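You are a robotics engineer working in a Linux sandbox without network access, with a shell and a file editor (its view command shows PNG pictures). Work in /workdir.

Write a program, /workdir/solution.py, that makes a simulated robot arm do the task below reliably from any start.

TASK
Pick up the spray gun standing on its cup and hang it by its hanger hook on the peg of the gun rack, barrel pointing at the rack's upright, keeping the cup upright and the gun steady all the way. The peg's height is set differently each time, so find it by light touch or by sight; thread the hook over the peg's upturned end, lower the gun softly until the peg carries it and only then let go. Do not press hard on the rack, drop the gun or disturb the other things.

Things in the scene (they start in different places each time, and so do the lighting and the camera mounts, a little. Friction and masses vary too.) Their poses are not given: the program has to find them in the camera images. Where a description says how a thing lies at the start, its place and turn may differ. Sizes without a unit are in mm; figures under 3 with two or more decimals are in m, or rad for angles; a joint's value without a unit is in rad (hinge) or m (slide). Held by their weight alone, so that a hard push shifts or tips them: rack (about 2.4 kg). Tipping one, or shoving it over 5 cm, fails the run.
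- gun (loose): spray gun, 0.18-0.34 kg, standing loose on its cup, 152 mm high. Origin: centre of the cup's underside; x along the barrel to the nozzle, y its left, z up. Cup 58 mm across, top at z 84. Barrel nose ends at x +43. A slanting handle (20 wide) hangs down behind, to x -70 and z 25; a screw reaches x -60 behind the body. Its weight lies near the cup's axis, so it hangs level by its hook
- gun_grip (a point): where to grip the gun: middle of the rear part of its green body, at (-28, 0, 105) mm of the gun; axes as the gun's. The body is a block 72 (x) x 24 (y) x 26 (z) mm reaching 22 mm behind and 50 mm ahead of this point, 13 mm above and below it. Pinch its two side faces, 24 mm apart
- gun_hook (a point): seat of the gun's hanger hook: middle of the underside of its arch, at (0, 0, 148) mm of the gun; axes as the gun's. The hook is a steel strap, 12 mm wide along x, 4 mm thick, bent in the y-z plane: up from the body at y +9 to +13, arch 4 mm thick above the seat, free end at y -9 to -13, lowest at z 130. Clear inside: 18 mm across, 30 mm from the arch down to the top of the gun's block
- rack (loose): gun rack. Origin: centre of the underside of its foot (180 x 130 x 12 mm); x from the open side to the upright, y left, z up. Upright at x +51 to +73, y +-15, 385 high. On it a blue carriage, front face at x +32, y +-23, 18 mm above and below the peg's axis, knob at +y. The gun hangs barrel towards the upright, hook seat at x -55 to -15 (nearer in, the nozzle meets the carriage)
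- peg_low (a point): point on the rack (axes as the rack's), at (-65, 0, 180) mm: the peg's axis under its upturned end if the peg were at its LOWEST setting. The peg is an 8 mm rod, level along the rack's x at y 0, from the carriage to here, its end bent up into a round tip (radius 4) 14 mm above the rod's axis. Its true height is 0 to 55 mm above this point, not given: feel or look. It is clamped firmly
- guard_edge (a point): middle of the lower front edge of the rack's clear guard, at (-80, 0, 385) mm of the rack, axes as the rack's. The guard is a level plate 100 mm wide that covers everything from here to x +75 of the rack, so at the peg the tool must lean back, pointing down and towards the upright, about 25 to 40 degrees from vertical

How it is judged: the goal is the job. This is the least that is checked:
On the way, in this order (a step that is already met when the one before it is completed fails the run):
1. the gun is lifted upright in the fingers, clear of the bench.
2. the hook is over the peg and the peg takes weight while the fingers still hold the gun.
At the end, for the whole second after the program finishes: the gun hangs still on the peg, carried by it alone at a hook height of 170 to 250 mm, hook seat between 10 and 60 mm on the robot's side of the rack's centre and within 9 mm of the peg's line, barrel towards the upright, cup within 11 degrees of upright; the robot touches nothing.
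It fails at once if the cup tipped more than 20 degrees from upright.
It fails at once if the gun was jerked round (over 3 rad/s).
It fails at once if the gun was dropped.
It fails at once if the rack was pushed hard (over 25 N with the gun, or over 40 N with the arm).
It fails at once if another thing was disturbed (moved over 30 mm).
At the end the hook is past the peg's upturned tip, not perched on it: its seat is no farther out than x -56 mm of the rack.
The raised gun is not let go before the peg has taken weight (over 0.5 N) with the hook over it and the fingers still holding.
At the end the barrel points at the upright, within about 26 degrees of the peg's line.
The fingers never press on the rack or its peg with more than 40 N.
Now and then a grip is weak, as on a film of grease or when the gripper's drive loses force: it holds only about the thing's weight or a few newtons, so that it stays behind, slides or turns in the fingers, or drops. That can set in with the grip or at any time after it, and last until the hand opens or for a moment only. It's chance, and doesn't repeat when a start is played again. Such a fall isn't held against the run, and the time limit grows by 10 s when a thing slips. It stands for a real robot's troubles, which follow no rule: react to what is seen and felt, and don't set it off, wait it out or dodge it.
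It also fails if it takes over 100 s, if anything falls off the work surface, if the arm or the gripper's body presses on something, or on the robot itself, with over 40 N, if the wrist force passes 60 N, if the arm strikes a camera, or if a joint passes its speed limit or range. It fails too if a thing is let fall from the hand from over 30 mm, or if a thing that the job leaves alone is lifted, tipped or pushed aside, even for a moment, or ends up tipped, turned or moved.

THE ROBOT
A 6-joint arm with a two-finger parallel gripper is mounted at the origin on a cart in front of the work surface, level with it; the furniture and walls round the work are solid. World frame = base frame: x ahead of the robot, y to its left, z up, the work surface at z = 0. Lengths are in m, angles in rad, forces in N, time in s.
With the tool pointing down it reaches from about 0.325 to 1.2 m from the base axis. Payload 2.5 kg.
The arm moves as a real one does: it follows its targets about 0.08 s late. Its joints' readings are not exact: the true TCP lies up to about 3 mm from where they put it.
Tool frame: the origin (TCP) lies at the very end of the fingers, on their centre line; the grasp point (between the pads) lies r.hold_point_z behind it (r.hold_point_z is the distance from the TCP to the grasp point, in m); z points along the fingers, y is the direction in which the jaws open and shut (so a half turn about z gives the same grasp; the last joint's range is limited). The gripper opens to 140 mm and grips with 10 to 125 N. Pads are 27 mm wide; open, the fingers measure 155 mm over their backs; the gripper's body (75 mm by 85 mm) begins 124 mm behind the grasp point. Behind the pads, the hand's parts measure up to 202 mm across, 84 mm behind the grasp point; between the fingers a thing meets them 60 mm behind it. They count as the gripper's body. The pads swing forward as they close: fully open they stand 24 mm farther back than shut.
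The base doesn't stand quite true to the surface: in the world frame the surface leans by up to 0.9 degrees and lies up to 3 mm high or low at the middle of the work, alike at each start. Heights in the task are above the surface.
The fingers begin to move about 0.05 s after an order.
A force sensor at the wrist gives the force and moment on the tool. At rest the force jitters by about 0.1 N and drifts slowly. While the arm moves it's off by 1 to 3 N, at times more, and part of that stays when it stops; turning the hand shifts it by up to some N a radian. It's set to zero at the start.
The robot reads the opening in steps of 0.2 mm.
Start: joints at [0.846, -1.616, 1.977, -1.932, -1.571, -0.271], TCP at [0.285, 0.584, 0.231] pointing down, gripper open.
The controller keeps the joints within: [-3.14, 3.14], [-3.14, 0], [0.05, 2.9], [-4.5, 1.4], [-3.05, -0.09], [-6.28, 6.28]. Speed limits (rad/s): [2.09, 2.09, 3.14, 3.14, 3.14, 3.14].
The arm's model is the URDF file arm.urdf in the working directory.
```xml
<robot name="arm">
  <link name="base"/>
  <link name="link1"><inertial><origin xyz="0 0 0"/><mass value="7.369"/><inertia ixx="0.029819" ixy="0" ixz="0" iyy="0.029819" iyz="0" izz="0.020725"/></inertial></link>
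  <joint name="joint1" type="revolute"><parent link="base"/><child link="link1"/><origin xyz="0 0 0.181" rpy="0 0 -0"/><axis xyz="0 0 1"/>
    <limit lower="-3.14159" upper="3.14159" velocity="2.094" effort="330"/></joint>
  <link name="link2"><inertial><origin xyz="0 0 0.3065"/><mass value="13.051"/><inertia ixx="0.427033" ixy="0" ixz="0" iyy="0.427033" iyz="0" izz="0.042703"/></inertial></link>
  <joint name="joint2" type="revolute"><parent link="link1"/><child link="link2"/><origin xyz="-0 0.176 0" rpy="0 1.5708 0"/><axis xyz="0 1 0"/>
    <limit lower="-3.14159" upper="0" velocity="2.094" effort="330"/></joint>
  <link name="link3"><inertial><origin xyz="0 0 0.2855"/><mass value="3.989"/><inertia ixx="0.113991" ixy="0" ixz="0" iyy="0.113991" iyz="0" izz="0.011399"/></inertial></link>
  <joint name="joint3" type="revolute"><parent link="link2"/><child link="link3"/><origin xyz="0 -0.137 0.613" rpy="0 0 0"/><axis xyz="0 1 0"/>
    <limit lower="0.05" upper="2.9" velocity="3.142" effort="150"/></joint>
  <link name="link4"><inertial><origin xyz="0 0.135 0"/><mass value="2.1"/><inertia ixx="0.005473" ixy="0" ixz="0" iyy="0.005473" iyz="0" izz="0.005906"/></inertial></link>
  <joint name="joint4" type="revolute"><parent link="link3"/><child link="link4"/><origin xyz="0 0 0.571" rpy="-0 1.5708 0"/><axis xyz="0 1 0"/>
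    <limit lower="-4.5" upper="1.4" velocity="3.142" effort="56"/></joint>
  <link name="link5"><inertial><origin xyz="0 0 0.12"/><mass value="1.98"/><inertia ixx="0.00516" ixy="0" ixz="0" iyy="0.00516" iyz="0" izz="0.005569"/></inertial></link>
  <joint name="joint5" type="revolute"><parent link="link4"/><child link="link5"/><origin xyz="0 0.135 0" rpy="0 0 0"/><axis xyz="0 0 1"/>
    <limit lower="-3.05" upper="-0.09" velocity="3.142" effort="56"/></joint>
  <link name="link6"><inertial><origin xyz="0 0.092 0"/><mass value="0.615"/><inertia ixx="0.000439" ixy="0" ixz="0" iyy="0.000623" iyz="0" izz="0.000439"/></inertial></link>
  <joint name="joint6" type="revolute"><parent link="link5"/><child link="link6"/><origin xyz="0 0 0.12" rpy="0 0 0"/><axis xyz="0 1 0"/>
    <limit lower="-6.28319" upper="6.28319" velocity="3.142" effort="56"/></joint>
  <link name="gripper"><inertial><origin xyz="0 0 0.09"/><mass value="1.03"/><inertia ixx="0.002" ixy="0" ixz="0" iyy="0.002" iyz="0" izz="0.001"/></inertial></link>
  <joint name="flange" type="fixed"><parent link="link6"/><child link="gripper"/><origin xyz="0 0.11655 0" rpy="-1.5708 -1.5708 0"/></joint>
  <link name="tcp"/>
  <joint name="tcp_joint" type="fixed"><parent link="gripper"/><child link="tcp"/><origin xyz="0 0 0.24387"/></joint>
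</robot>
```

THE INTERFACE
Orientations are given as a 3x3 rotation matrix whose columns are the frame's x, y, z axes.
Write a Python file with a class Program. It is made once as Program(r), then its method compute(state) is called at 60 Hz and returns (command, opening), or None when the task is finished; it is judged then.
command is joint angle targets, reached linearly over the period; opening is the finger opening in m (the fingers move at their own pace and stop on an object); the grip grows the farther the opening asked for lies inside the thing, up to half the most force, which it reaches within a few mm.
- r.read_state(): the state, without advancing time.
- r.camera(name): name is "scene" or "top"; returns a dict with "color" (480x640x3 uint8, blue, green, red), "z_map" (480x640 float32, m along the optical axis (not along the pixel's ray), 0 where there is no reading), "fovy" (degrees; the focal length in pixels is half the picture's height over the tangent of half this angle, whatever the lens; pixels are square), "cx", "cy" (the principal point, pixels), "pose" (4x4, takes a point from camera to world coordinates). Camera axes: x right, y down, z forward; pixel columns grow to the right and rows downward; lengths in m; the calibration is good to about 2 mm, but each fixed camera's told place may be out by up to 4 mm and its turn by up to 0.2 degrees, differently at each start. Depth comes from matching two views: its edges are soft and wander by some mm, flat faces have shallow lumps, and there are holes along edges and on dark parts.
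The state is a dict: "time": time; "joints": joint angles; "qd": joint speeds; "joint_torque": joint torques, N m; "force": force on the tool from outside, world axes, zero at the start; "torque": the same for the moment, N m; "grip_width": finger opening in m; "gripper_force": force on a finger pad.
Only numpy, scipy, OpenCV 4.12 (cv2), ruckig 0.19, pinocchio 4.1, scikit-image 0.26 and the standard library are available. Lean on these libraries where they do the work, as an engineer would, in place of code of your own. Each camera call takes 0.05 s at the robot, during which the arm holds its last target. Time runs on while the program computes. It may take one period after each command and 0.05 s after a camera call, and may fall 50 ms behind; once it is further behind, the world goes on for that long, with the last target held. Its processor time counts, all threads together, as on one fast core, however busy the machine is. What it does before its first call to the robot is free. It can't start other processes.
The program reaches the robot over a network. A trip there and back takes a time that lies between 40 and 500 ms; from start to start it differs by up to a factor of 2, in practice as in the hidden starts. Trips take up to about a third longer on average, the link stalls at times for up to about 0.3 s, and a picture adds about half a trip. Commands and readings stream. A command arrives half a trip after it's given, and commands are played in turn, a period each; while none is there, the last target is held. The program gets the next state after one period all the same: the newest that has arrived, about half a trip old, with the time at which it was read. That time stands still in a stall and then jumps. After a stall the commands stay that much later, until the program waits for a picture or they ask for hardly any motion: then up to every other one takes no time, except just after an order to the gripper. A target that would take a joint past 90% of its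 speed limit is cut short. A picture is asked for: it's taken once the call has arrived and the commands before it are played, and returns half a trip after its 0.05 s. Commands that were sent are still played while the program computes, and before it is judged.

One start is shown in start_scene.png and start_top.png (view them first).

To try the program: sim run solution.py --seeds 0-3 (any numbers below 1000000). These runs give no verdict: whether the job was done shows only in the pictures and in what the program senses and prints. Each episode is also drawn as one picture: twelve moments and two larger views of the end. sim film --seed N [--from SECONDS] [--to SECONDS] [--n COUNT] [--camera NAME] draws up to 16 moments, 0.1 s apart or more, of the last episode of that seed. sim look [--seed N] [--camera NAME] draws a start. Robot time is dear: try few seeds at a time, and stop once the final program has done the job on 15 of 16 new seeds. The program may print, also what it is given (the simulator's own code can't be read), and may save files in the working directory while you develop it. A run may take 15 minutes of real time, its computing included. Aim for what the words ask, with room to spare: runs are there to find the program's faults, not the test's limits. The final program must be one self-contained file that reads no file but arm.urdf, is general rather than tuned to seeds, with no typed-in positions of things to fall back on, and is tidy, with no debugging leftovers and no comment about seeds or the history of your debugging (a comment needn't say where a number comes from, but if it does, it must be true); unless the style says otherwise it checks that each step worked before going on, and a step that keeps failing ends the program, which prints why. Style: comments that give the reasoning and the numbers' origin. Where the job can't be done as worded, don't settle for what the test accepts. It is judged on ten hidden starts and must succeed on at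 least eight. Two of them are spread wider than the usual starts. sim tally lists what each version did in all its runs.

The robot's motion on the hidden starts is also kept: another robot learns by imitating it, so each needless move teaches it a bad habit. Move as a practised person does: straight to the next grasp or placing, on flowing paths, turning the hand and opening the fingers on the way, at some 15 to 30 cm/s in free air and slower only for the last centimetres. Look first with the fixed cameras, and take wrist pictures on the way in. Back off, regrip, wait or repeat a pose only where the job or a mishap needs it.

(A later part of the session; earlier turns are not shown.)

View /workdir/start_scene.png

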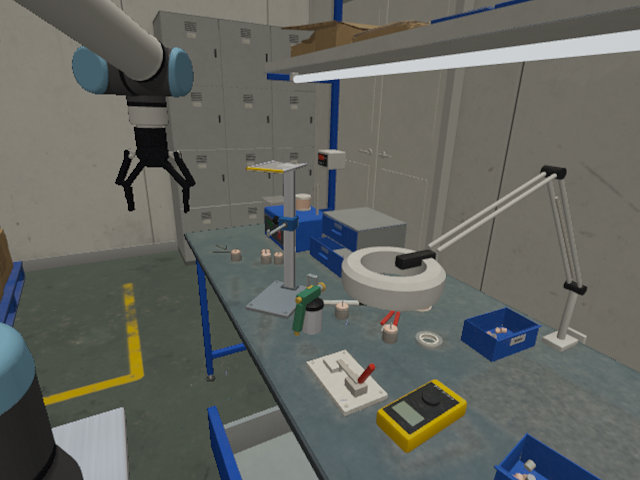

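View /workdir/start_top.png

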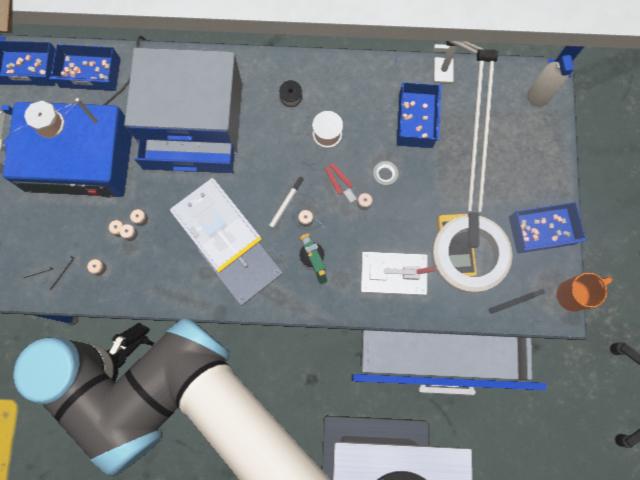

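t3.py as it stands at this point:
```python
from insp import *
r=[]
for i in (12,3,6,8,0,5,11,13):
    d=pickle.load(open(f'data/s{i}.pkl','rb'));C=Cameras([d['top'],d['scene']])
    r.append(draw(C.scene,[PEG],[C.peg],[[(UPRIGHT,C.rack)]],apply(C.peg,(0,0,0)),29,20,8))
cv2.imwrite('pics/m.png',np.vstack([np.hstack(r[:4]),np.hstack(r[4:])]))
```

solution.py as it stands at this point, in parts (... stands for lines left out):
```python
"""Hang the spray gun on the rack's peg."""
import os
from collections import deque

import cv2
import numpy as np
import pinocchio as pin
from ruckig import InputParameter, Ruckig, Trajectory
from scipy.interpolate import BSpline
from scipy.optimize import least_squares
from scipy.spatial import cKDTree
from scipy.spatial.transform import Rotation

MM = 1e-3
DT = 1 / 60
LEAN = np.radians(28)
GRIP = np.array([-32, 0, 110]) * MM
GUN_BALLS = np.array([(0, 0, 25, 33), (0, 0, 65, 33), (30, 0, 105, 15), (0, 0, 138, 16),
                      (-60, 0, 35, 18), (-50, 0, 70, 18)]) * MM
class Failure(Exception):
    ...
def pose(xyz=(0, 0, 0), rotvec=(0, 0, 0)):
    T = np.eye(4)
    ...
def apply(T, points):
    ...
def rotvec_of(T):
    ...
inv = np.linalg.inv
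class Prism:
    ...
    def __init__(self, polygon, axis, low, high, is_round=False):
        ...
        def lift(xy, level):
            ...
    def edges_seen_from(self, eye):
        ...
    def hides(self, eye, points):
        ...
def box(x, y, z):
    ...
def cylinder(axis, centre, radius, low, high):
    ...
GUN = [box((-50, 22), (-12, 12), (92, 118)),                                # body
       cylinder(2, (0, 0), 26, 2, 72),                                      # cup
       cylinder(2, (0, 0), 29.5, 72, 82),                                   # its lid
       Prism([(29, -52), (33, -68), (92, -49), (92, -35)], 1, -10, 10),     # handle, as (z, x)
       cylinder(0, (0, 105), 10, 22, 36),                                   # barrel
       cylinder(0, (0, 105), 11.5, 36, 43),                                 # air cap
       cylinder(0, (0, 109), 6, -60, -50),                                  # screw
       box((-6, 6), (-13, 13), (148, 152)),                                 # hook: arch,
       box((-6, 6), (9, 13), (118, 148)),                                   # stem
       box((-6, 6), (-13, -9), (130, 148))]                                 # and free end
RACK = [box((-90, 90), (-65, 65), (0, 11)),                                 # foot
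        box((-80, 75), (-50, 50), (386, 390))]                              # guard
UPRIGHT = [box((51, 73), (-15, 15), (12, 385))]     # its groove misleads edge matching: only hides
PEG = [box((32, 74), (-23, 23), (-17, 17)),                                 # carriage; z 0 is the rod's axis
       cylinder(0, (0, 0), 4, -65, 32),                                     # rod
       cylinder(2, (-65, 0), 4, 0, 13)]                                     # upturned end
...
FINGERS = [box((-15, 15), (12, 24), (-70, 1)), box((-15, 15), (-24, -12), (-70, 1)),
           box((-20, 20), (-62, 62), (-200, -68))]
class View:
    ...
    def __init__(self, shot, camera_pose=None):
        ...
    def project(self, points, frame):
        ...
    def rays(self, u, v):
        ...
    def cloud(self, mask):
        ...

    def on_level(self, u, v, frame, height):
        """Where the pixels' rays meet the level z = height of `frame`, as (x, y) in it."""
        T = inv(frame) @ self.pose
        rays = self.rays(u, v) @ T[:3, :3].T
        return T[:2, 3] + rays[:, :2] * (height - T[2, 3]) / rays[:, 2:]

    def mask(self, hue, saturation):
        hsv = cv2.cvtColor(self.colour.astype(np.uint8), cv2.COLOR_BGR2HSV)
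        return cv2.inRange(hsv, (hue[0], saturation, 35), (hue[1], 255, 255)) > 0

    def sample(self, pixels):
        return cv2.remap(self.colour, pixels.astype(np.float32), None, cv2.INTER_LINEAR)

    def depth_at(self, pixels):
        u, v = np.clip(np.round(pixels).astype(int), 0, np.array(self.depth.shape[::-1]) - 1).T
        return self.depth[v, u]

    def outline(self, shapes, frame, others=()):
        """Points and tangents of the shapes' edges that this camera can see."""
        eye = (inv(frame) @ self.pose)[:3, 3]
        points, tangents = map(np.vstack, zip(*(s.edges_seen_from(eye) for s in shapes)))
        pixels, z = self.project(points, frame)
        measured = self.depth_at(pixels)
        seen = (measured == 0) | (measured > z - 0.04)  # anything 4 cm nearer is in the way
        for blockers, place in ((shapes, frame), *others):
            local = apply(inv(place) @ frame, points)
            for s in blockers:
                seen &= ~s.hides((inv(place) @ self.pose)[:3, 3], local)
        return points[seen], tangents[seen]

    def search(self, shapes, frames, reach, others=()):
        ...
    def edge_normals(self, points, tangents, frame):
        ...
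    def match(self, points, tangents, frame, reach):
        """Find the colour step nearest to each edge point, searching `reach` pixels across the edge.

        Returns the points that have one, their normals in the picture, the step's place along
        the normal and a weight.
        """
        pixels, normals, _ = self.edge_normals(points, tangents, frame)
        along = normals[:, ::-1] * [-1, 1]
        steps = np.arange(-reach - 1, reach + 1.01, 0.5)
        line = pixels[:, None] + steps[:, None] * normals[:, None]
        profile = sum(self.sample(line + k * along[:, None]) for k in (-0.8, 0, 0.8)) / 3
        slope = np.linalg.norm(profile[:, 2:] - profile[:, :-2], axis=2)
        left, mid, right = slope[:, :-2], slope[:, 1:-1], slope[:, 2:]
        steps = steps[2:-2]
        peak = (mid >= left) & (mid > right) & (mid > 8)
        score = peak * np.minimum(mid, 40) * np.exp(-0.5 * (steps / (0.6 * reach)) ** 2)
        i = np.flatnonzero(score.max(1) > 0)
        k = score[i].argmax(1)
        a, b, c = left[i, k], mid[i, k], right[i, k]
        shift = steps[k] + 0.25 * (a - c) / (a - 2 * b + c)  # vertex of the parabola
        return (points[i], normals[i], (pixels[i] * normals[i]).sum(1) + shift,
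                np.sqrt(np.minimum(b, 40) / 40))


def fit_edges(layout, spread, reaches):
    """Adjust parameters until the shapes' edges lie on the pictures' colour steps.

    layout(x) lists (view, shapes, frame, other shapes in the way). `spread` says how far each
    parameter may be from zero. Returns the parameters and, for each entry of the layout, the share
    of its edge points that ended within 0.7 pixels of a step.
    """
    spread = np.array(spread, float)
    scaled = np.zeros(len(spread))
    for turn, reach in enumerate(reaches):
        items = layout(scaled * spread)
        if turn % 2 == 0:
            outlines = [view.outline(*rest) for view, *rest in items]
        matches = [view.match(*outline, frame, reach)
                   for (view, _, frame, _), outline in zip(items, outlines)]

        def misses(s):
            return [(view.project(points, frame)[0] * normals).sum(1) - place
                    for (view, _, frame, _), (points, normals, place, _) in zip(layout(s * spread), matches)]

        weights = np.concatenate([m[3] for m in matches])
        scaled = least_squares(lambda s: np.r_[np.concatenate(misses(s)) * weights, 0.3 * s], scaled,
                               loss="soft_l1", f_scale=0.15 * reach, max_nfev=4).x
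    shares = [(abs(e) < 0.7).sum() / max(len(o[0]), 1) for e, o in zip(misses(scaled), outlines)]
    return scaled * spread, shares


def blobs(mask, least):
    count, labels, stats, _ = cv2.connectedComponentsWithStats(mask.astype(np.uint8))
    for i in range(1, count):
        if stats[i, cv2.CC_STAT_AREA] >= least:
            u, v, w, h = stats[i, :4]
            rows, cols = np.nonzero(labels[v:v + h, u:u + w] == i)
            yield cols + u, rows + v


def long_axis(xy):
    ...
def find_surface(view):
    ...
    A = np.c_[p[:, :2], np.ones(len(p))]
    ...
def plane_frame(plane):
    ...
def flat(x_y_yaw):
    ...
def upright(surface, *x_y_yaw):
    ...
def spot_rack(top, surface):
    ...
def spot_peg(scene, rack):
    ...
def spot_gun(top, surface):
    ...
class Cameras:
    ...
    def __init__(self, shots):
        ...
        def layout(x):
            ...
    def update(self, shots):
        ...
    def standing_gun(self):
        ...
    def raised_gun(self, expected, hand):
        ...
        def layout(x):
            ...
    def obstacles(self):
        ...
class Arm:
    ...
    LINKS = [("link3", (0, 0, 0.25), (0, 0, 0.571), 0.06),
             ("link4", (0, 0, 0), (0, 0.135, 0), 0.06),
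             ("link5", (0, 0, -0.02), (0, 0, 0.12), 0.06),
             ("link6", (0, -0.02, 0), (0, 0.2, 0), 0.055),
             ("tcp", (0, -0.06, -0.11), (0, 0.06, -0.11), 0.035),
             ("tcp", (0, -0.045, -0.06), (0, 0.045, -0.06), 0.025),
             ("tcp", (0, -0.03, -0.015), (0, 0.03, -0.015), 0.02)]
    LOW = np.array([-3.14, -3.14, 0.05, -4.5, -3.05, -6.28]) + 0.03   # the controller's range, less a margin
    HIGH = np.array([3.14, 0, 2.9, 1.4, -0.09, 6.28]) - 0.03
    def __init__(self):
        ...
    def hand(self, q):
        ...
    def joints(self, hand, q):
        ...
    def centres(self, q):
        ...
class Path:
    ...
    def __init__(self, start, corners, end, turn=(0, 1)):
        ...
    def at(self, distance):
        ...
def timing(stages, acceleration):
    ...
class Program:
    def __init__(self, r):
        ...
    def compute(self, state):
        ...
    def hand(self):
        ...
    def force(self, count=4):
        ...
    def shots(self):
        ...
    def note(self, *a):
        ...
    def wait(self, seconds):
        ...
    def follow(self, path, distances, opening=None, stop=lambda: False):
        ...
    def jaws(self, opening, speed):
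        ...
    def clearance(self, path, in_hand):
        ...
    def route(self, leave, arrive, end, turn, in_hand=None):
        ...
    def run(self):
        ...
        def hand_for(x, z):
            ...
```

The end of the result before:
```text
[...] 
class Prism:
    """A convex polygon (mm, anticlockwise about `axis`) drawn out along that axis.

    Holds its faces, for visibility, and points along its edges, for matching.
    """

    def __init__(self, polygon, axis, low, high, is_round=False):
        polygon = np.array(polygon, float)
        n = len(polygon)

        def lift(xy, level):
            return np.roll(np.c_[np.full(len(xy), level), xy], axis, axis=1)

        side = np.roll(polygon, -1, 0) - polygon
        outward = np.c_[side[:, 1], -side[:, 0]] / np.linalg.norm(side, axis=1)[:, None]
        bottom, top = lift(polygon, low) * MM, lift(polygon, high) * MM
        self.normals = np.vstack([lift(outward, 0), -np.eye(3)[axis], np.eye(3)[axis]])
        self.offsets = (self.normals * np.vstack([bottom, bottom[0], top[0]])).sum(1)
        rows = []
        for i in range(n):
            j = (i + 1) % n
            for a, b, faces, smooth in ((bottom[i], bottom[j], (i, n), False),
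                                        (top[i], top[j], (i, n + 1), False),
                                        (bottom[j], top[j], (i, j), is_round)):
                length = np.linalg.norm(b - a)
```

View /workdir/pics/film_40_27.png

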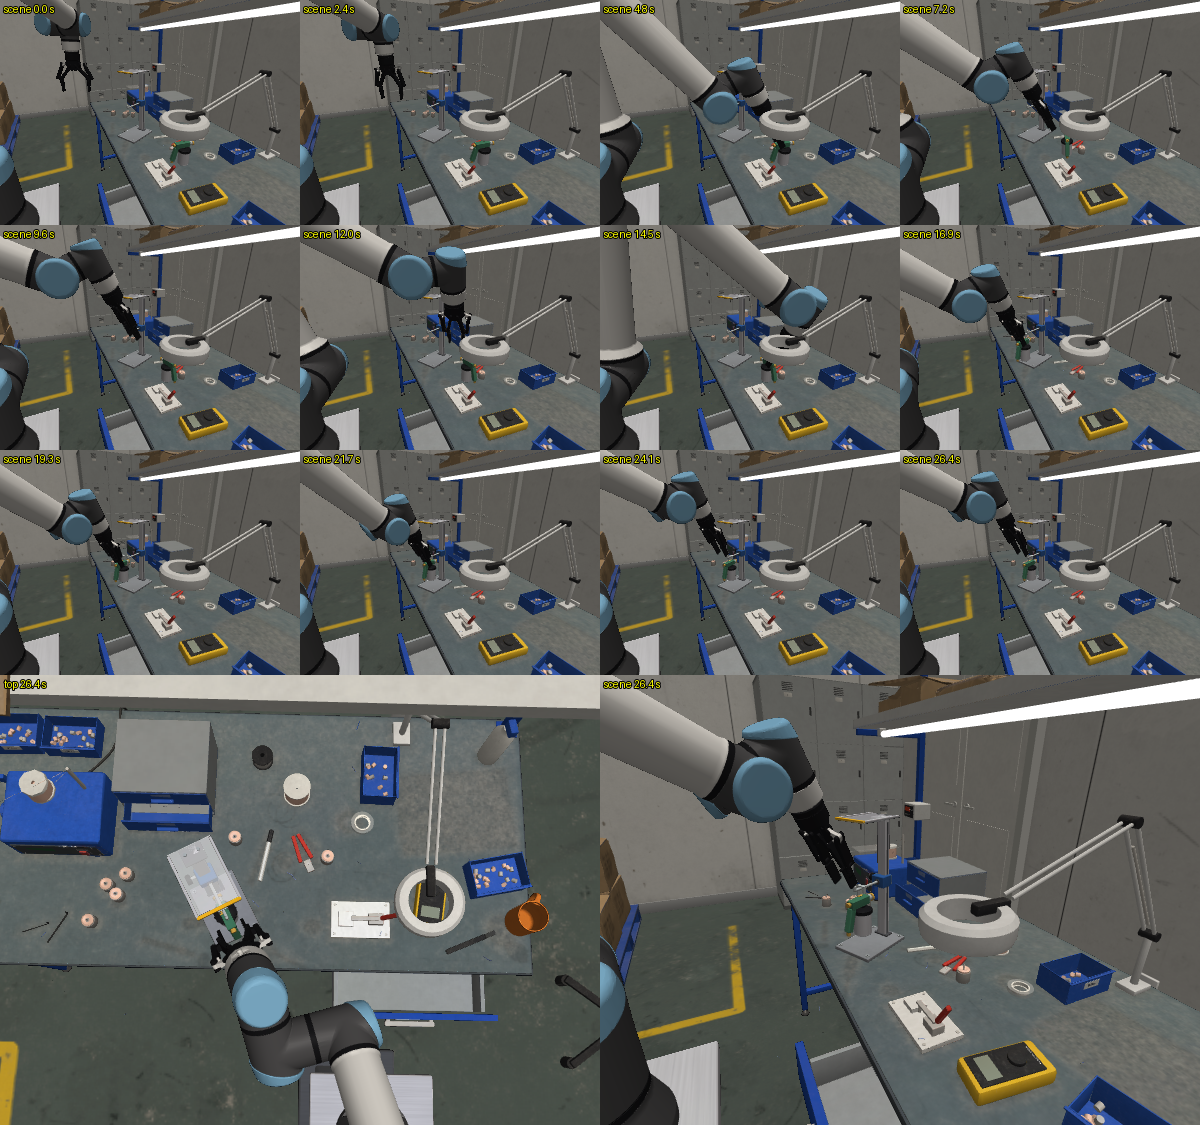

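```bash
cd /workdir; python3 - <<'E'
s=open('/workdir/work.py').read()
def rep(a,b):
    global s
    assert s.count(a)==1,(s.count(a),a);s=s.replace(a,b)
rep('''"""Hang the spray gun on the rack's peg."""''','''"""Hang the spray gun on the rack's peg.

The gun, the rack and the peg's height are found by fitting their known shapes to the colour edges
in the two fixed cameras; depth is too soft for more than a first guess. The gun is pinched with
the tool already leaning back, so it only has to turn about the vertical on its way. The hook has
5 mm of play to each side, less than the errors of cameras and arm together, so the gun is measured
once more in front of the peg. It is let go when the wrist feels the peg carry it.
"""''')
rep('''# The rod is lit from above and looks higher than it is: on average the hook touched it this much
# lower than the cameras said.''','''# Calibrated by touch: on average the hook meets the rod this much lower than the edge fits say.''')
rep("a failing drive was seen to leave about 10","a failing drive leaves 10 to 20, as measured")
rep("# N sideways: the 2.4 kg rack starts to slide or tip at about 10","# N: a push of about 10 at the peg's height would slide or tip the 2.4 kg rack")
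rep("slips moved it 3 or more","a slip moves it by 2 or more")
rep("true fits give 0.7 to 0.9","true fits give 0.6 to 0.9, empty places about 0.3")
rep("        return cKDTree(np.vstack([p[~on_gun & ~on_arm], *rack]))","        camera = apply(self.scene.pose, 0.05 * np.vstack([np.eye(3), -np.eye(3)]))  # it stands within reach\n        return cKDTree(np.vstack([p[~on_gun & ~on_arm], *rack, camera]))")
rep('''                print("The gun hangs on the peg.")
''','')
rep('''within the peg's straight part")
''','''within the peg's straight part")
        tilt = np.degrees(np.arccos(min(gun[2, 2], 1)))
        if tilt > 11:
            raise Failure(f"the gun hangs {tilt:.0f} degrees from upright")
        print(f"The gun hangs with its seat at x {x / MM:.1f}, y {y / MM:.1f} mm of the rack, "
              f"{(z - REST_Z) / MM:.1f} mm above the rod, {tilt:.1f} degrees from upright.")
''')
rep('''    def choose_grasp(self):
''','''    def choose_grasp(self):
        """The hand's pose on the gun: the first lean with 2 cm of room, or else the roomiest."""
''')
rep('''def blobs(mask, least):
''','''def blobs(mask, least):
    """Pixels (u, v) of each connected patch of at least that size."""
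''')
rep('''    def mask(self, hue, saturation):
''','''    def mask(self, hue, saturation):
        """Pixels of a colour, on OpenCV's scales; the ranges used were read off the pictures."""
''')
rep('''        peak = (mid >= left) & (mid > right) & (mid > 8)
''','''        # Steps under 8 grey levels are noise; above 40, nearness counts for more than contrast.
        peak = (mid >= left) & (mid > right) & (mid > 8)
''')
rep('''        weights = np.concatenate''','''        # Edges are found to about 0.3 pixels, which sets the weight of the parameters' spread.
        weights = np.concatenate''')
rep('''    def outline(self, shapes, frame, others=()):
        """Points and tangents of the shapes' edges that this camera can see."""''','''    def outline(self, shapes, frame, others=()):
        """Points and tangents of the shapes' edges that neither they nor the `others` hide."""''')
open('/workdir/work.py','w').write(s)
E
grep -v '#DEV' work.py | python3 -c "
import sys;open('solution.py','w').write(sys.stdin.read().rstrip()+'\n')"
cat > light.py <<'E'
import pickle
exec(open('solution.py').read())
rng=np.random.default_rng(1);bad=0;n=0
for i in range(16):
    d=pickle.load(open(f'data/s{i}.pkl','rb'));C0=Cameras([d['top'],d['scene']]);g0=C0.standing_gun()
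    for gain in (.55,.75,1.15,1.3):
        k=gain*rng.uniform(.92,1.08,3);n+=1
        try:
            C=Cameras([dict(d[c],color=np.clip(d[c]['color']*k,0,255).astype('u1')) for c in('top','scene')]);g=C.standing_gun()
            e=np.r_[(C.peg-C0.peg)[:3,3],(g-g0)[:3,3]]*1e3
            if abs(e).max()>1.5: print(i,k.round(2),e.round(1))
        except Exception as x: print(i,k.round(2),repr(x))
print(n)
E
OMP_NUM_THREADS=1 python3 light.py; sed -n '/^class Cameras/,$p' solution.py; awk 'length>120' solution.py
```

```text
1 [0.54 0.58 0.53] [-0.9 -1.9 -1.1 -0.7 -1.8  0. ]
2 [0.59 0.57 0.55] [-1.2 -3.9 -1.6 -1.2 -3.7  0. ]
2 [0.72 0.71 0.81] Failure("the rack's guard is not to be seen from above")
4 [0.52 0.58 0.57] [-1.2 -2.9 -0.9 -1.3 -2.8  0. ]
4 [0.78 0.71 0.79] TypeError("unsupported operand type(s) for -: 'NoneType' and 'float'")
4 [1.09 1.07 1.22] TypeError("unsupported operand type(s) for -: 'NoneType' and 'float'")
7 [0.58 0.51 0.58] TypeError("unsupported operand type(s) for -: 'NoneType' and 'float'")
7 [0.71 0.74 0.73] [-0.9 -2.8 -0.7 -0.9 -2.7  0. ]
7 [1.2  1.25 1.28] [-1.  -3.  -1.8 -0.9 -2.8  0. ]
8 [0.52 0.56 0.54] [-1.3 -3.1 -1.5 -1.3 -3.1  0. ]
8 [0.78 0.77 0.74] [-0.7 -1.6 -0.8 -0.8 -1.5  0. ]
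8 [1.22 1.17 1.21] TypeError("unsupported operand type(s) for -: 'NoneType' and 'float'")
9 [0.59 0.53 0.53] TypeError("unsupported operand type(s) for -: 'NoneType' and 'float'")
10 [0.56 0.58 0.57] [-1.5 -3.9 -1.8 -1.5 -3.6  0. ]
10 [0.73 0.74 0.73] [-1.2 -3.5 -1.7 -1.3 -3.3  0. ]
10 [1.08 1.1  1.11] TypeError("unsupported operand type(s) for -: 'NoneType' and 'float'")
10 [1.26 1.26 1.32] TypeError("unsupported operand type(s) for -: 'NoneType' and 'float'")
11 [0.59 0.57 0.58] [-0.7 -1.7 -0.6 -0.7 -1.5  0. ]
12 [0.55 0.58 0.53] [-0.9 -2.8 -1.1 -0.9 -2.7  0. ]
12 [0.78 0.75 0.71] [-0.7 -2.  -1.  -0.7 -1.9  0. ]
13 [0.52 0.54 0.53] [-1.  -2.4 -1.1 -1.  -2.1  0. ]
13 [0.79 0.74 0.81] TypeError("unsupported operand type(s) for -: 'NoneType' and 'float'")
13 [1.26 1.28 1.39] TypeError("unsupported operand type(s) for -: 'NoneType' and 'float'")
15 [0.8  0.69 0.73] TypeError("unsupported operand type(s) for -: 'NoneType' and 'float'")
15 [1.24 1.11 1.21] TypeError("unsupported operand type(s) for -: 'NoneType' and 'float'")
64
class Cameras:
    """Both fixed cameras, brought to agree with each other at the rack, and what they found there."""

    def __init__(self, shots):
        self.top, self.scene = top, scene = [View(shot) for shot in shots]
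        # Each camera's told pose is a little out, and its idea of the surface with it. The mean
        # of the two planes is the better one; each camera is turned and raised to see that.
        planes = [find_surface(top), find_surface(scene)]
        self.surface = surface = plane_frame(np.mean(planes, 0))
        for view, plane in zip((top, scene), planes):
            place = view.pose[:2, 3].copy()
            view.pose = surface @ inv(plane_frame(plane)) @ view.pose
            view.pose[:2, 3] = place

        # From above, the rack's place and turn are the sharpest.
        self.rack = upright(surface, *spot_rack(top, surface))
        self.refit_rack()

        # From the side: the peg's height, and how far this camera disagrees about the rack.
        rough = scene.search(RACK, [self.rack], 6)
        heights = spot_peg(scene, rough) + np.arange(-14, 15) * MM
        rough_peg = scene.search(PEG, [rough @ pose((0, 0, h)) for h in heights], 1, [(UPRIGHT, rough)])
        height = (inv(rough) @ rough_peg)[2, 3]

        def layout(x):
            rack = rough @ pose(x[:3], (0, 0, x[3]))
            peg = rack @ pose((0, 0, height + x[4]))
            return [(scene, RACK, rack, [(UPRIGHT, rack)]), (scene, PEG, peg, [(UPRIGHT, rack)])]

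        x, shares = fit_edges(layout, [3 * MM, 3 * MM, 2 * MM, 0.003, 5 * MM], (2.5, 2, 1.5, 1.5))
        self.height, seen = height + x[4] - SIGHT_BIAS, layout(x)[0][2]
        if min(shares) < 0.35 or not 0.17 < self.height < 0.245:
            raise Failure("the peg is not to be made out from the side")

        # Neither camera is the truer one, so they meet halfway.
        halfway = pose((seen[:3, 3] - self.rack[:3, 3]) * (0.5, 0.5, 0))
        self.rack, top.pose = halfway @ self.rack, halfway @ top.pose
        scene.pose = self.rack @ inv(seen) @ scene.pose

    @property
    def peg(self):
        return self.rack @ pose((0, 0, self.height))

    def update(self, shots):
        self.top, self.scene = View(shots[0], self.top.pose), View(shots[1], self.scene.pose)

    def refit_rack(self):
        x, (share,) = fit_edges(lambda x: [(self.top, RACK, self.rack @ flat(x), ())],
                                [0.01, 0.01, 0.1], (4, 3, 2, 1.5))
        if share < 0.45:
            raise Failure("the rack is not to be made out from above")
        self.rack = self.rack @ flat(x)

    def standing_gun(self):
        """Pose of the gun on the surface, from above, or None if it is not seen standing."""
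        top, best = self.top, (GOOD_FIT, None)
        for rough in spot_gun(top, self.surface):
            rough = top.search(GUN, [rough @ flat((0, 0, turn)) for turn in np.linspace(-0.12, 0.12, 5)], 5)
            # The search slides across the picture, off the surface: go back along the sight line.
            u, v = top.project([(0, 0, GRIP[2])], rough)[0].T
            x, y = top.on_level(u, v, self.surface, GRIP[2])[0]
            rough = upright(self.surface, x, y, rotvec_of(inv(self.surface) @ rough)[2])
            x, (share,) = fit_edges(lambda x: [(top, GUN, rough @ flat(x), ())], [5 * MM, 5 * MM, 0.1], (2, 1.5))
            if share > best[0]:
                best = (share, rough @ flat(x))
        return best[1]

    def raised_gun(self, expected, hand):
        """Pose of the gun near `expected`, from both cameras, or None if it is not there."""
        # Between flat pads the gun can slide and pitch (nose down, by its weight), but hardly
        # roll or swivel. Large pitches are tried only if the small ones do not fit.
        for pitch in np.radians([0, 20, 40]):
            gun = self.fit_raised(expected @ pose(GRIP, (0, pitch, 0)) @ pose(-GRIP), hand)
            if gun is not None:
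                return gun
        return None

    def fit_raised(self, expected, hand):
        others = [(FINGERS, hand), (RACK + UPRIGHT, self.rack)]
        pitched = [expected @ pose(GRIP, (0, pitch, 0)) @ pose(-GRIP) for pitch in np.radians(np.linspace(-10, 10, 7))]
        side = self.scene.search(GUN, pitched, 8, others) @ pose(GRIP)
        above = expected @ pose(GRIP, rotvec_of(inv(expected) @ side)) @ pose(-GRIP)
        above = self.top.search(GUN, [above], 8, others) @ pose(GRIP)
        # Each camera gives a sight line to the grip point; start from where they cross.
        lines = [T[:3, 3] - view.pose[:3, 3] for T, view in ((side, self.scene), (above, self.top))]
        lengths = np.linalg.lstsq(np.c_[lines[0], -lines[1]], above[:3, 3] - side[:3, 3], rcond=None)[0]
        rough = pose(lines[0] * lengths[0]) @ side

        def layout(x):
            gun = rough @ pose(x[:3], x[3:]) @ pose(-GRIP)
            return [(self.top, GUN, gun, others), (self.scene, GUN, gun, others)]

        x, shares = fit_edges(layout, [5 * MM] * 3 + [0.002, 0.05, 0.002], (2.5, 2, 1.5, 1.5))
        return layout(x)[0][2] if np.mean(shares) > GOOD_FIT and min(shares) > 0.8 * GOOD_FIT else None

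    def obstacles(self, gun, arm_centres):
        """Points on all that stands on or over the surface, but for the gun and the arm."""
        clouds = []
        for view in (self.top, self.scene):
            # Soft depth edges leave points in mid-air; keep only where the depth is smooth.
            smooth = cv2.morphologyEx(view.depth, cv2.MORPH_GRADIENT, np.ones((3, 3))) < 0.02
            smooth[::2] = smooth[:, ::2] = False
            clouds.append(view.cloud(smooth))
        p = np.vstack(clouds)
        p = p[(apply(inv(self.surface), p)[:, 2] > 0.015) & (p[:, 0] > NEAR) & (np.linalg.norm(p, axis=1) < FAR)]
        on_gun = np.all(abs(apply(inv(gun), p) - (-0.015, 0, 0.08)) < (0.075, 0.045, 0.09), axis=1)
        on_arm = cKDTree(arm_centres).query(p, distance_upper_bound=0.1)[0] < 0.1
        # The peg is too thin for the depth pictures, so the rack is added from its model.
        rack = [apply(frame, shape.points) for shapes, frame in ((RACK + UPRIGHT, self.rack), (PEG, self.peg))
                for shape in shapes]
        camera = apply(self.scene.pose, 0.05 * np.vstack([np.eye(3), -np.eye(3)]))  # it stands within reach
        return cKDTree(np.vstack([p[~on_gun & ~on_arm], *rack, camera]))


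# ---------------------------------------------------------------- arm and paths

class Arm:
    # Balls that enclose the links: (frame, from, to, radius), estimated from the pictures and
    # from the task's sizes of the hand, with the fingers part open.
    LINKS = [("link3", (0, 0, 0.25), (0, 0, 0.571), 0.06),
             ("link4", (0, 0, 0), (0, 0.135, 0), 0.06),
             ("link5", (0, 0, -0.02), (0, 0, 0.12), 0.06),
             ("link6", (0, -0.02, 0), (0, 0.2, 0), 0.055),
             ("tcp", (0, -0.06, -0.11), (0, 0.06, -0.11), 0.035),
             ("tcp", (0, -0.045, -0.06), (0, 0.045, -0.06), 0.025),
             ("tcp", (0, -0.03, -0.015), (0, 0.03, -0.015), 0.02)]
    LOW = np.array([-3.14, -3.14, 0.05, -4.5, -3.05, -6.28]) + 0.03   # the controller's range, less a margin
    HIGH = np.array([3.14, 0, 2.9, 1.4, -0.09, 6.28]) - 0.03

    def __init__(self):
        beside = os.path.join(os.path.dirname(os.path.abspath(globals().get("__file__", "."))), "arm.urdf")
        self.model = pin.buildModelFromUrdf(beside if os.path.exists(beside) else "arm.urdf")
        self.data = self.model.createData()
        self.tcp = self.model.getFrameId("tcp")
        self.balls = [(self.model.getFrameId(name), np.linspace(a, b, 5)) for name, a, b, _ in self.LINKS]
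        self.radii = np.repeat([link[3] for link in self.LINKS], 5)

    def hand(self, q):
        pin.framesForwardKinematics(self.model, self.data, q)
        return self.data.oMf[self.tcp].homogeneous

    def joints(self, hand, q):
        """Joint angles near q for this hand pose (Newton's method), or None if out of reach."""
        for _ in range(20):
            error = pin.log6(pin.SE3(inv(self.hand(q)) @ hand)).vector
            if abs(error).max() < 1e-6:
                return q if np.all((q > self.LOW) & (q < self.HIGH)) else None
            J = pin.computeFrameJacobian(self.model, self.data, q, self.tcp)
            q = q + np.clip(np.linalg.solve(J, error), -0.3, 0.3)
        return None

    def centres(self, q):
        self.hand(q)
        return np.vstack([apply(self.data.oMf[frame].homogeneous, p) for frame, p in self.balls])


class Path:
    """A hand path that rounds off the corners of a polygon and turns the hand on the way."""

    def __init__(self, start, corners, end, turn=(0, 1)):
        polygon = np.array([start[:3, 3], *corners, end[:3, 3]])
        degree = min(2, len(polygon) - 1)
        knots = np.r_[[0] * degree, np.linspace(0, 1, len(polygon) - degree + 1), [1] * degree]
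        self.curve = BSpline(knots, polygon, degree)
        self.marks = np.linspace(0, 1, 1000)
        self.arc = np.r_[0, np.cumsum(np.linalg.norm(np.diff(self.curve(self.marks), axis=0), axis=1))]
        self.length = max(self.arc[-1], 1e-6)
        self.start, self.rotvec, self.turn = start, rotvec_of(inv(start) @ end), turn

    def turned(self, distance):
        """Share of the hand's turn that is done; `turn` gives the part of the path it takes up."""
        k = np.clip((distance / self.length - self.turn[0]) / (self.turn[1] - self.turn[0]), 0, 1)
        return k * k * (3 - 2 * k)

    def at(self, distance):
        T = self.start @ pose(rotvec=self.rotvec * self.turned(distance))
        T[:3, 3] = self.curve(np.interp(distance, self.arc, self.marks))
        return T

    def timing(self, speed, zones=()):
        """Distance along the path at each period, from rest to rest.

        `zones` are (from, to, speed) stretches to be taken slowly; negative distances count back
        from the end. Bends and the hand's turning slow it too, to keep the gun steady.
        """
        s, ds = np.linspace(0, self.length, 400, retstep=True)
        points = self.curve(np.interp(s, self.arc, self.marks))
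        bend = np.linalg.norm(np.gradient(np.gradient(points, ds, axis=0), ds, axis=0), axis=1)
        v = np.minimum(speed, np.sqrt(ACCELERATION / (bend + 1e-6)))
        turning = np.linalg.norm(self.rotvec) * np.gradient(self.turned(s), ds)
        v = np.minimum(v, TURN_RATE / (turning + 1e-6))
        for low, high, slow in zones:
            low, high = (d + self.length * (d < 0) for d in (low, high))
            v = np.where((s >= low) & (s <= high), np.minimum(v, slow), v)
        v[[0, -1]] = 0
        # At each place, the most speed that can be gained since, and shed before, every limit.
        v = np.sqrt((v ** 2 + 2 * ACCELERATION * abs(s[:, None] - s)).min(1))
        times = np.r_[0, np.cumsum(2 * ds / (v[1:] + v[:-1]))]
        distances = np.interp(np.arange(-8 * DT, times[-1] + 9 * DT, DT), times, s)
        return np.convolve(distances, np.ones(8) / 8, "valid")[2:]  # a running mean limits the jerk


# ---------------------------------------------------------------- the job

class Program:
    """The job is written as generators: each `yield` sends self.q and self.opening for one period."""

    def __init__(self, r):
        self.r = r
        self.arm = Arm()
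        self.states = deque(maxlen=12)
        self.steps = self.run()
        self.q = self.opening = None      # the present targets
        self.cameras = self.obstacles = None
        self.stand = None                 # the gun's pose where it was picked up
        self.in_hand = None               # the gun's pose in the tool's frame

    def compute(self, state):
        if self.q is None:
            self.q, self.opening = np.array(state["joints"]), state["grip_width"]
        if not self.states or state["time"] > self.state["time"]:  # a stalled link repeats its state
            self.states.append(state)
        try:
            next(self.steps)
        except StopIteration:
            return None
        except Failure as why:
            print("Stopped:", why)
            return None
        return self.q, self.opening

    # ---- senses

    @property
    def state(self):
        return self.states[-1]

    @property
    def hand(self):
        """Where the hand has been sent."""
        return self.arm.hand(self.q)

    def force(self, count=4):
        return np.mean([s["force"] for s in list(self.states)[-count:]], 0)

    def is_empty(self):
        return self.state["grip_width"] < EMPTY

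    def is_weak(self):
        return all(s["gripper_force"] < FIRM for s in list(self.states)[-3:])

    def has_collided(self):
        """The gun's weight and the error of a fast move together stay under 8 N."""
        return np.linalg.norm(self.force()) > 15

    def seat(self, q):
        """The hook's seat, from the peg's axis, with the arm at these joint angles."""
        return apply(inv(self.cameras.peg) @ self.arm.hand(q) @ self.in_hand, SEAT)

    def hand_for(self, x, z):
        """The hand pose that puts the hook's seat here on the peg's line, gun level."""
        return self.cameras.peg @ pose(np.array([x, 0, z]) - SEAT) @ inv(self.in_hand)

    def shots(self):
        return [self.r.camera("top"), self.r.camera("scene")]
< truncated lines 292-333 >
...               yield from self.send(path.at(at))
                return True
            if opening is not None:
                self.opening = first + (opening - first) * min(1, 2 * (i + 1) / len(distances))
            at, step = distance, distance - at
            yield from self.send(path.at(at))
        return False

    def jaws(self, opening, speed):
        while self.opening != opening:
            self.opening = float(np.clip(opening, self.opening - speed * DT, self.opening + speed * DT))
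            yield

    # ---- planning

    def room(self, hands, loaded=False):
        """Gap between arm (and gun) and obstacles at each hand pose in turn; -1 if out of reach."""
        q, centres = self.q, []
        radii = np.r_[self.arm.radii, GUN_BALLS[:, 3]] if loaded else self.arm.radii
        for hand in hands:
            q = self.arm.joints(hand, q)
            if q is None:
                return np.full(len(hands), -1.0)
            gun = [apply(hand @ self.in_hand, GUN_BALLS[:, :3])] if loaded else []
            centres.append(np.vstack([self.arm.centres(q), *gun]))
        return np.minimum((self.obstacles.query(centres, distance_upper_bound=0.1)[0] - radii).min(1), ROOM)

    def route(self, leave, arrive, end, turn, loaded=False):
        """The shortest path by way of `leave` and `arrive` that keeps clear of things.

        The choice is of one more corner: to either side of the straight line, or out in front of
        the rack, which is what mostly stands in the way.
        """
        start = self.hand
        a, b = [start[:3, 3], *leave][-1], [*arrive, end[:3, 3]][0]
        side = np.cross(b - a, (0, 0, 1))
        side /= np.linalg.norm(side) + 1e-9
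        offsets = [d * side for d in (-0.12, -0.08, -0.04, 0.04, 0.08, 0.12)]
        offsets += [-d * self.cameras.rack[:3, 0] for d in (0.06, 0.12, 0.17, 0.22)]
        corners = [a + share * (b - a) + offset for offset in offsets for share in (0.25, 0.55, 0.85)]
        paths = [Path(start, [*leave, *corner, *arrive], end, turn) for corner in [[]] + [[c] for c in corners]]
        best_cost, best, best_gaps = np.inf, None, None
        for path in sorted(paths, key=lambda p: p.length):
            if path.length > best_cost:
                break
            gaps = self.room([path.at(d) for d in np.linspace(0, path.length, 22)], loaded)
            # Room that the ends themselves lack cannot be asked of the way between them.
            wanted = min(gaps[0], gaps[-1])
            cost = path.length + 10 * (wanted - gaps.min()) + 10 * (gaps.min() == -1)
            if cost < best_cost:
                best_cost, best, best_gaps = cost, path, gaps
        # The balls are up to 2 cm larger than the parts, and where the arm stands now it fits.
        if best_gaps.min() < min(-0.02, best_gaps[0]):
            raise Failure("there is no free way for the arm")
        return best

    def choose_grasp(self):
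        """The hand's pose on the gun: the first lean with 2 cm of room, or else the roomiest."""
        grasps = []
        for lean in LEANS:
            pair = [self.stand @ pose(GRIP, (0, np.pi - lean, 0)) @ pose((0, 0, self.r.hold_point_z), (0, 0, half))
                    for half in (0, np.pi)]
            grasp = min(pair, key=lambda T: np.linalg.norm(rotvec_of(inv(self.hand) @ T)))
            self.in_hand = inv(grasp) @ self.stand
            gaps = self.room([grasp, self.hand_for(LOOK_X, THREAD_Z)])
            grasps.append((min(*gaps, 0.02), grasp))
        grasp = max(grasps, key=lambda g: g[0])[1]
        self.in_hand = inv(grasp) @ self.stand
        return grasp

    # ---- steps

    def run(self):
        self.cameras = Cameras(self.shots())
        for _ in range(TRIES):
            try:
                yield from self.find_gun()
                yield from self.pick()
                yield from self.carry()
                yield from self.hang()
                return
            except Mishap as what:
                print("Mishap:", what)
                yield from self.recover()
        raise Failure(f"no lasting grip on the gun in {TRIES} tries")

    def find_gun(self):
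        gun = self.cameras.standing_gun()
        if gun is None and self.stand is not None:
            # After a mishap the hand may hide it: look again from in front of the rack or, if
            # the hand is there already, from over the gun's old place.
            places = [self.hand_for(LOOK_X, THREAD_Z + 0.04), pose((0, 0, 0.12)) @ self.stand @ inv(self.in_hand)]
            end = max(places, key=lambda T: np.linalg.norm(T[:3, 3] - self.hand[:3, 3]))
            yield from self.follow(self.route([], [], end, (0, 1)), TRAVEL)
            yield from self.look()
            gun = self.cameras.standing_gun()
        if gun is None:
            raise Failure("the gun is not to be seen standing on its cup")
        self.stand = gun
        if self.obstacles is None:
            self.obstacles = self.cameras.obstacles(gun, self.arm.centres(self.q))

    def pick(self):
        grasp = self.choose_grasp()
        # Come down from above and a little behind, so that the fingers pass either side of the body.
        height = min(0.09, np.linalg.norm(grasp[:3, 3] - self.hand[:3, 3]) / 2)
        arrive = [grasp[:3, 3] + self.stand[:3, :3] @ (-0.3 * h, 0, h) for h in (height, height / 4)]
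        path = self.route([], arrive, grasp, (0, 0.8))
        if (yield from self.follow(path, TRAVEL, [(-0.02, 1, 0.07)], OPEN, self.has_collided)):
            yield from self.let_go()
            raise Mishap("the hand met something on its way to the gun")
        # Closing gently: one pad meets the gun first and shoves it to the middle.
        yield from self.jaws(SHUT, 0.06)
        yield from self.wait_until(lambda: self.state["gripper_force"] > FIRM or self.is_empty())
        if self.is_empty() or self.state["gripper_force"] < FIRM or self.state["grip_width"] > 28 * MM:
            raise Mishap("the fingers did not close firmly on the gun's body")

    def carry(self):
        end = self.hand_for(LOOK_X, THREAD_Z)
        # Rise before swinging across, by enough to clear the small things round the gun.
        height = max(end[2, 3], self.hand[2, 3] + 0.07)
        for _ in range(TRIES):
            place = self.hand[:3, 3]
            lift = [np.r_[place[:2], height]] if place[2] < height - 0.03 else []
            path = self.route(lift, [], end, (0.15, 1), loaded=True)
            if not (yield from self.follow(path, CARRY, [(0, 0.01, 0.05)],
                                           stop=lambda: self.is_weak() or self.has_collided())):
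                return
            # Stop at once, while a fall would be short. If the grip is back by the time the arm
            # stands, go on: the look at the rack shows how far the gun has slid.
            yield from self.settle()
            if self.has_collided():
                raise Mishap("the arm or the gun met something on the way to the rack")
            if self.is_weak():
                break
            print("The grip faltered for a moment.")
        raise Mishap("the grip gave way while carrying")

    def sight(self):
        """Measure the gun in the fingers, in front of the peg.

        Gun and peg are seen by the same cameras a few centimetres apart, so the errors of the
        cameras and of the arm, which exceed the hook's play, drop out.
        """
        for _ in range(2):
            yield from self.look()
            expected = self.hand @ self.in_hand
            gun = self.cameras.raised_gun(expected, self.hand)
            if gun is None:
                raise Mishap("the gun is not to be seen in the fingers")
            self.in_hand = inv(self.hand) @ gun
            moved = pose(-GRIP) @ inv(expected) @ gun @ pose(GRIP)
            pads = apply(inv(self.in_hand), (0, 0, -self.r.hold_point_z))
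            lean = np.arccos(-self.in_hand[2, 2])
            level = self.hand_for(LOOK_X, THREAD_Z)
            # It can still be hung if the pads' middle has not passed far over the body's edge, and
            # the hand that levels it fits under the guard and is within reach.
            if (np.linalg.norm((pads - GRIP)[::2]) > 0.02 or not 23 < np.degrees(lean) < 55
                    or self.room([level])[0] < -0.01):
                raise Mishap("the gun has slipped far in the fingers")
            if np.linalg.norm(rotvec_of(moved)) < np.radians(3) and abs(moved[2, 3]) < 8 * MM:
                return
            # More than the errors of measuring: it has slipped. Level it and see if it stays so.
            yield from self.follow(Path(self.hand, [], level), 0.05)
        raise Mishap("the gun keeps slipping in the fingers")

    def thread(self):
        """Pass the hook over the tip and lower it. True once the peg carries the gun."""
        yield from self.settle()
        rest, grip = self.force(), self.state["gripper_force"]

        def load():
            return self.force() - rest

        def past_tip():  # the strap is 12 mm wide and the tip's far side is at -61
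            return self.seat(self.state["joints"])[0] > -52 * MM

        def bumped():
            return np.linalg.norm(load()) > BUMP

        def slipped():
            return self.is_weak() or abs(self.state["gripper_force"] - grip) > GRIP_CHANGE

        # Line up before the nose reaches the tip, go in level, curve down once past the tip, and
        # end 1 mm below the peg's top, which hands over a little more than the gun's weight.
        corners = [self.hand_for(x, z)[:3, 3] for x, z in (
            (LOOK_X + 0.008, THREAD_Z), (-0.1, THREAD_Z), (-0.06, THREAD_Z), (HANG_X, THREAD_Z), (HANG_X, 0.009))]
        path = Path(self.hand, corners, self.hand_for(HANG_X, REST_Z - MM), (0, 0.2))
        # From 60 mm before the end the tip is at the hook: slow enough there for a knock to be
        # stopped before it moves the rack far. The last millimetres are crept.
        zones = [(-0.06, 1, 0.03), (-3 * MM, 1, 1.5 * CREEP)]
        if (yield from self.follow(path, 0.07, zones, stop=lambda: bumped() or slipped())):
            # After a slip the hook's place is unknown. With the tip already at the hook, the peg
            # is the nearest safe place: go on level and feel all the way down. Else look again.
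            x, _, z = self.seat(self.q)
            if -80 * MM < x < HANG_X - 2 * MM and not bumped():
                yield from self.follow(Path(self.hand, [], self.hand_for(HANG_X, z)), 0.03, stop=bumped)
            if not bumped():
                yield from self.settle()
            if not past_tip():
                return False
        yield from self.wait_until(lambda: load()[2] > 2 * TOUCH or self.is_settled())
        if load()[2] < 2 * TOUCH:
            path = Path(self.hand, [], self.hand_for(HANG_X, REST_Z - 6 * MM))
            yield from self.follow(path, CREEP, stop=lambda: load()[2] > TOUCH or bumped())
            yield from self.settle()
        return load()[2] > TOUCH

    def unthread(self):
        """Back out the way the gun went in."""
        x = self.seat(self.q)[0]
        corners = [self.hand_for(x - back, THREAD_Z)[:3, 3] for back in (0, 0.01)] if x > -52 * MM else []
        rest = self.force()
        path = Path(self.hand, corners, self.hand_for(LOOK_X, THREAD_Z))
        if (yield from self.follow(path, 0.04, stop=lambda: (self.force() - rest) @ self.cameras.rack[:3, 0] > 12)):
            raise Failure("the hook is caught on the peg")

    def hang(self):
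        for attempt in range(TRIES):
            yield from self.sight()
            if attempt:
                self.cameras.refit_rack()  # a knock may have shifted it
            if (yield from self.thread()):
                break
            print("The hook did not come to rest on the peg.")
            yield from self.unthread()
            if self.is_weak():
                raise Mishap("the grip gave way at the rack")
        else:
            raise Failure(f"the hook missed the peg {TRIES} times")

        yield from self.let_go()
        gun = self.cameras.raised_gun(self.cameras.peg @ pose((HANG_X, 0, REST_Z) - SEAT), self.hand)
        if gun is None:
            raise Mishap("the gun is not to be seen on the peg")
        x, y, z = apply(inv(self.cameras.peg) @ gun, SEAT)
        if not (-56 * MM < x < -10 * MM and abs(y) < 9 * MM and abs(z - REST_Z) < 6 * MM):
            raise Failure("the gun hangs, but not on its hook's seat within the peg's straight part")
        tilt = np.degrees(np.arccos(min(gun[2, 2], 1)))
        if tilt > 11:
            raise Failure(f"the gun hangs {tilt:.0f} degrees from upright")
        print(f"The gun hangs with its seat at x {x / MM:.1f}, y {y / MM:.1f} mm of the rack, "
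              f"{(z - REST_Z) / MM:.1f} mm above the rod, {tilt:.1f} degrees from upright.")

    def let_go(self):
        """Open, draw back along the fingers until the cameras see the whole gun, and look."""
        self.opening = max(self.opening, EMPTY)  # up to here the grip does not even ease
        yield from self.jaws(max(self.opening, 32 * MM), 0.04)  # slowly, so that the gun settles without swinging
        path = Path(self.hand, [], self.hand @ pose((0, 0, -RETREAT)))
        yield from self.follow(path, 0.15, [(0, 0.01, 0.05)], OPEN)
        yield from self.look()

    def recover(self):
        """Stand the gun back in its place if it is still held; opening the hand renews the grip."""
        if self.opening == SHUT:
            if not self.is_empty():
                yield from self.set_down()
            yield from self.let_go()

    def set_down(self):
        # A gun that has turned in the fingers may be out of reach level. It is then stood on its
        # cup's front rim, from where it sinks back as the fingers open.
        rim = np.array([29, 0, 0]) * MM
        for tilt in np.radians([0, 5, 10, 15]):
            end = pose((0, 0, -7 * MM)) @ self.stand @ pose(rim, (0, tilt, 0)) @ pose(-rim) @ inv(self.in_hand)
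            if self.room([pose((0, 0, 0.08)) @ end, end, end @ pose((0, 0, -RETREAT))]).min() > -1:
                break
        away = self.hand[:3, 3] - end[:3, 3]
        if np.linalg.norm(away) < 9 * MM:  # it was never lifted
            return
        # The gun can hang about 25 mm lower in the fingers than it did, so that stretch is felt.
        if np.linalg.norm(away) > 0.035:
            over, top = pose((0, 0, 0.03)) @ end, end[:3, 3] + (0, 0, max(away[2], 0.04))
            far = np.linalg.norm(away[:2]) > 0.05
            path = self.route([], [top], over, (0, 0.8), loaded=True) if far else Path(self.hand, [top], over)
            yield from self.follow(path, CARRY, stop=self.is_empty)
        yield from self.settle()
        rest = self.force()
        yield from self.follow(Path(self.hand, [], end), CREEP,
                               stop=lambda: self.is_empty() or (self.force() - rest)[2] > TOUCH)
```

```bash
cd /workdir; python3 - <<'E'
s=open('/workdir/work.py').read()
a='''        hsv = cv2.cvtColor(self.colour.astype(np.uint8), cv2.COLOR_BGR2HSV)
'''
assert a in s
s=s.replace(a,'''        means = np.array(cv2.mean(self.colour)[:3], np.float32)  # the room is grey on the whole,
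        balanced = cv2.convertScaleAbs(self.colour * (means.min() / means))  # so this undoes the light's tint
        hsv = cv2.cvtColor(balanced, cv2.COLOR_BGR2HSV)
''')
open('/workdir/work.py','w').write(s)
E
python3 - <<'E'
import pickle,glob
exec(open('work.py').read())
S=[(lambda d:[d['top'],d['scene']])(pickle.load(open(f'data/s{i}.pkl','rb'))) for i in range(16)]+[pickle.load(open(f'data/run{i}.pkl','rb'))[2][0][0] for i in range(20,28)]
o={k:[] for k in('green','handle','yellow','bench','blue')}
for sh in S:
    C=Cameras(sh);g=C.standing_gun()
    def hs(v,pts,fr):
        m=np.array(cv2.mean(v.colour)[:3],'f4');h=cv2.cvtColor(cv2.convertScaleAbs(v.colour*(m.min()/m)),cv2.COLOR_BGR2HSV)
        u=v.project(np.array(pts)*MM,fr)[0].round().astype(int);return h[u[:,1],u[:,0]]
    o['green']+=list(hs(C.top,[(x,0,118) for x in(-45,-35,-25,15)],g));o['handle']+=list(hs(C.top,[(-66,0,40)],g))
    o['yellow']+=list(hs(C.top,[(-76,y,390) for y in range(-40,41,10)],C.rack));o['bench']+=list(hs(C.top,[(x,y,0) for x in(-60,-45) for y in(-40,40)],g))
    o['blue']+=list(hs(C.scene,[(32,-15,z) for z in(-8,0,8)]+[(55,-23,0)],C.peg))
for k,v in o.items(): print(k,np.percentile(v,[0,5,50,95,100],axis=0).T.round().tolist())
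E
```

```text
Traceback (most recent call last):
  File "<stdin>", line 10, in <module>
  File "<stdin>", line 9, in hs
  File "<string>", line 185, in project
ValueError: matmul: Input operand 1 does not have enough dimensions (has 0, gufunc core with signature (n?,k),(k,m?)->(n?,m?) requires 1)
```

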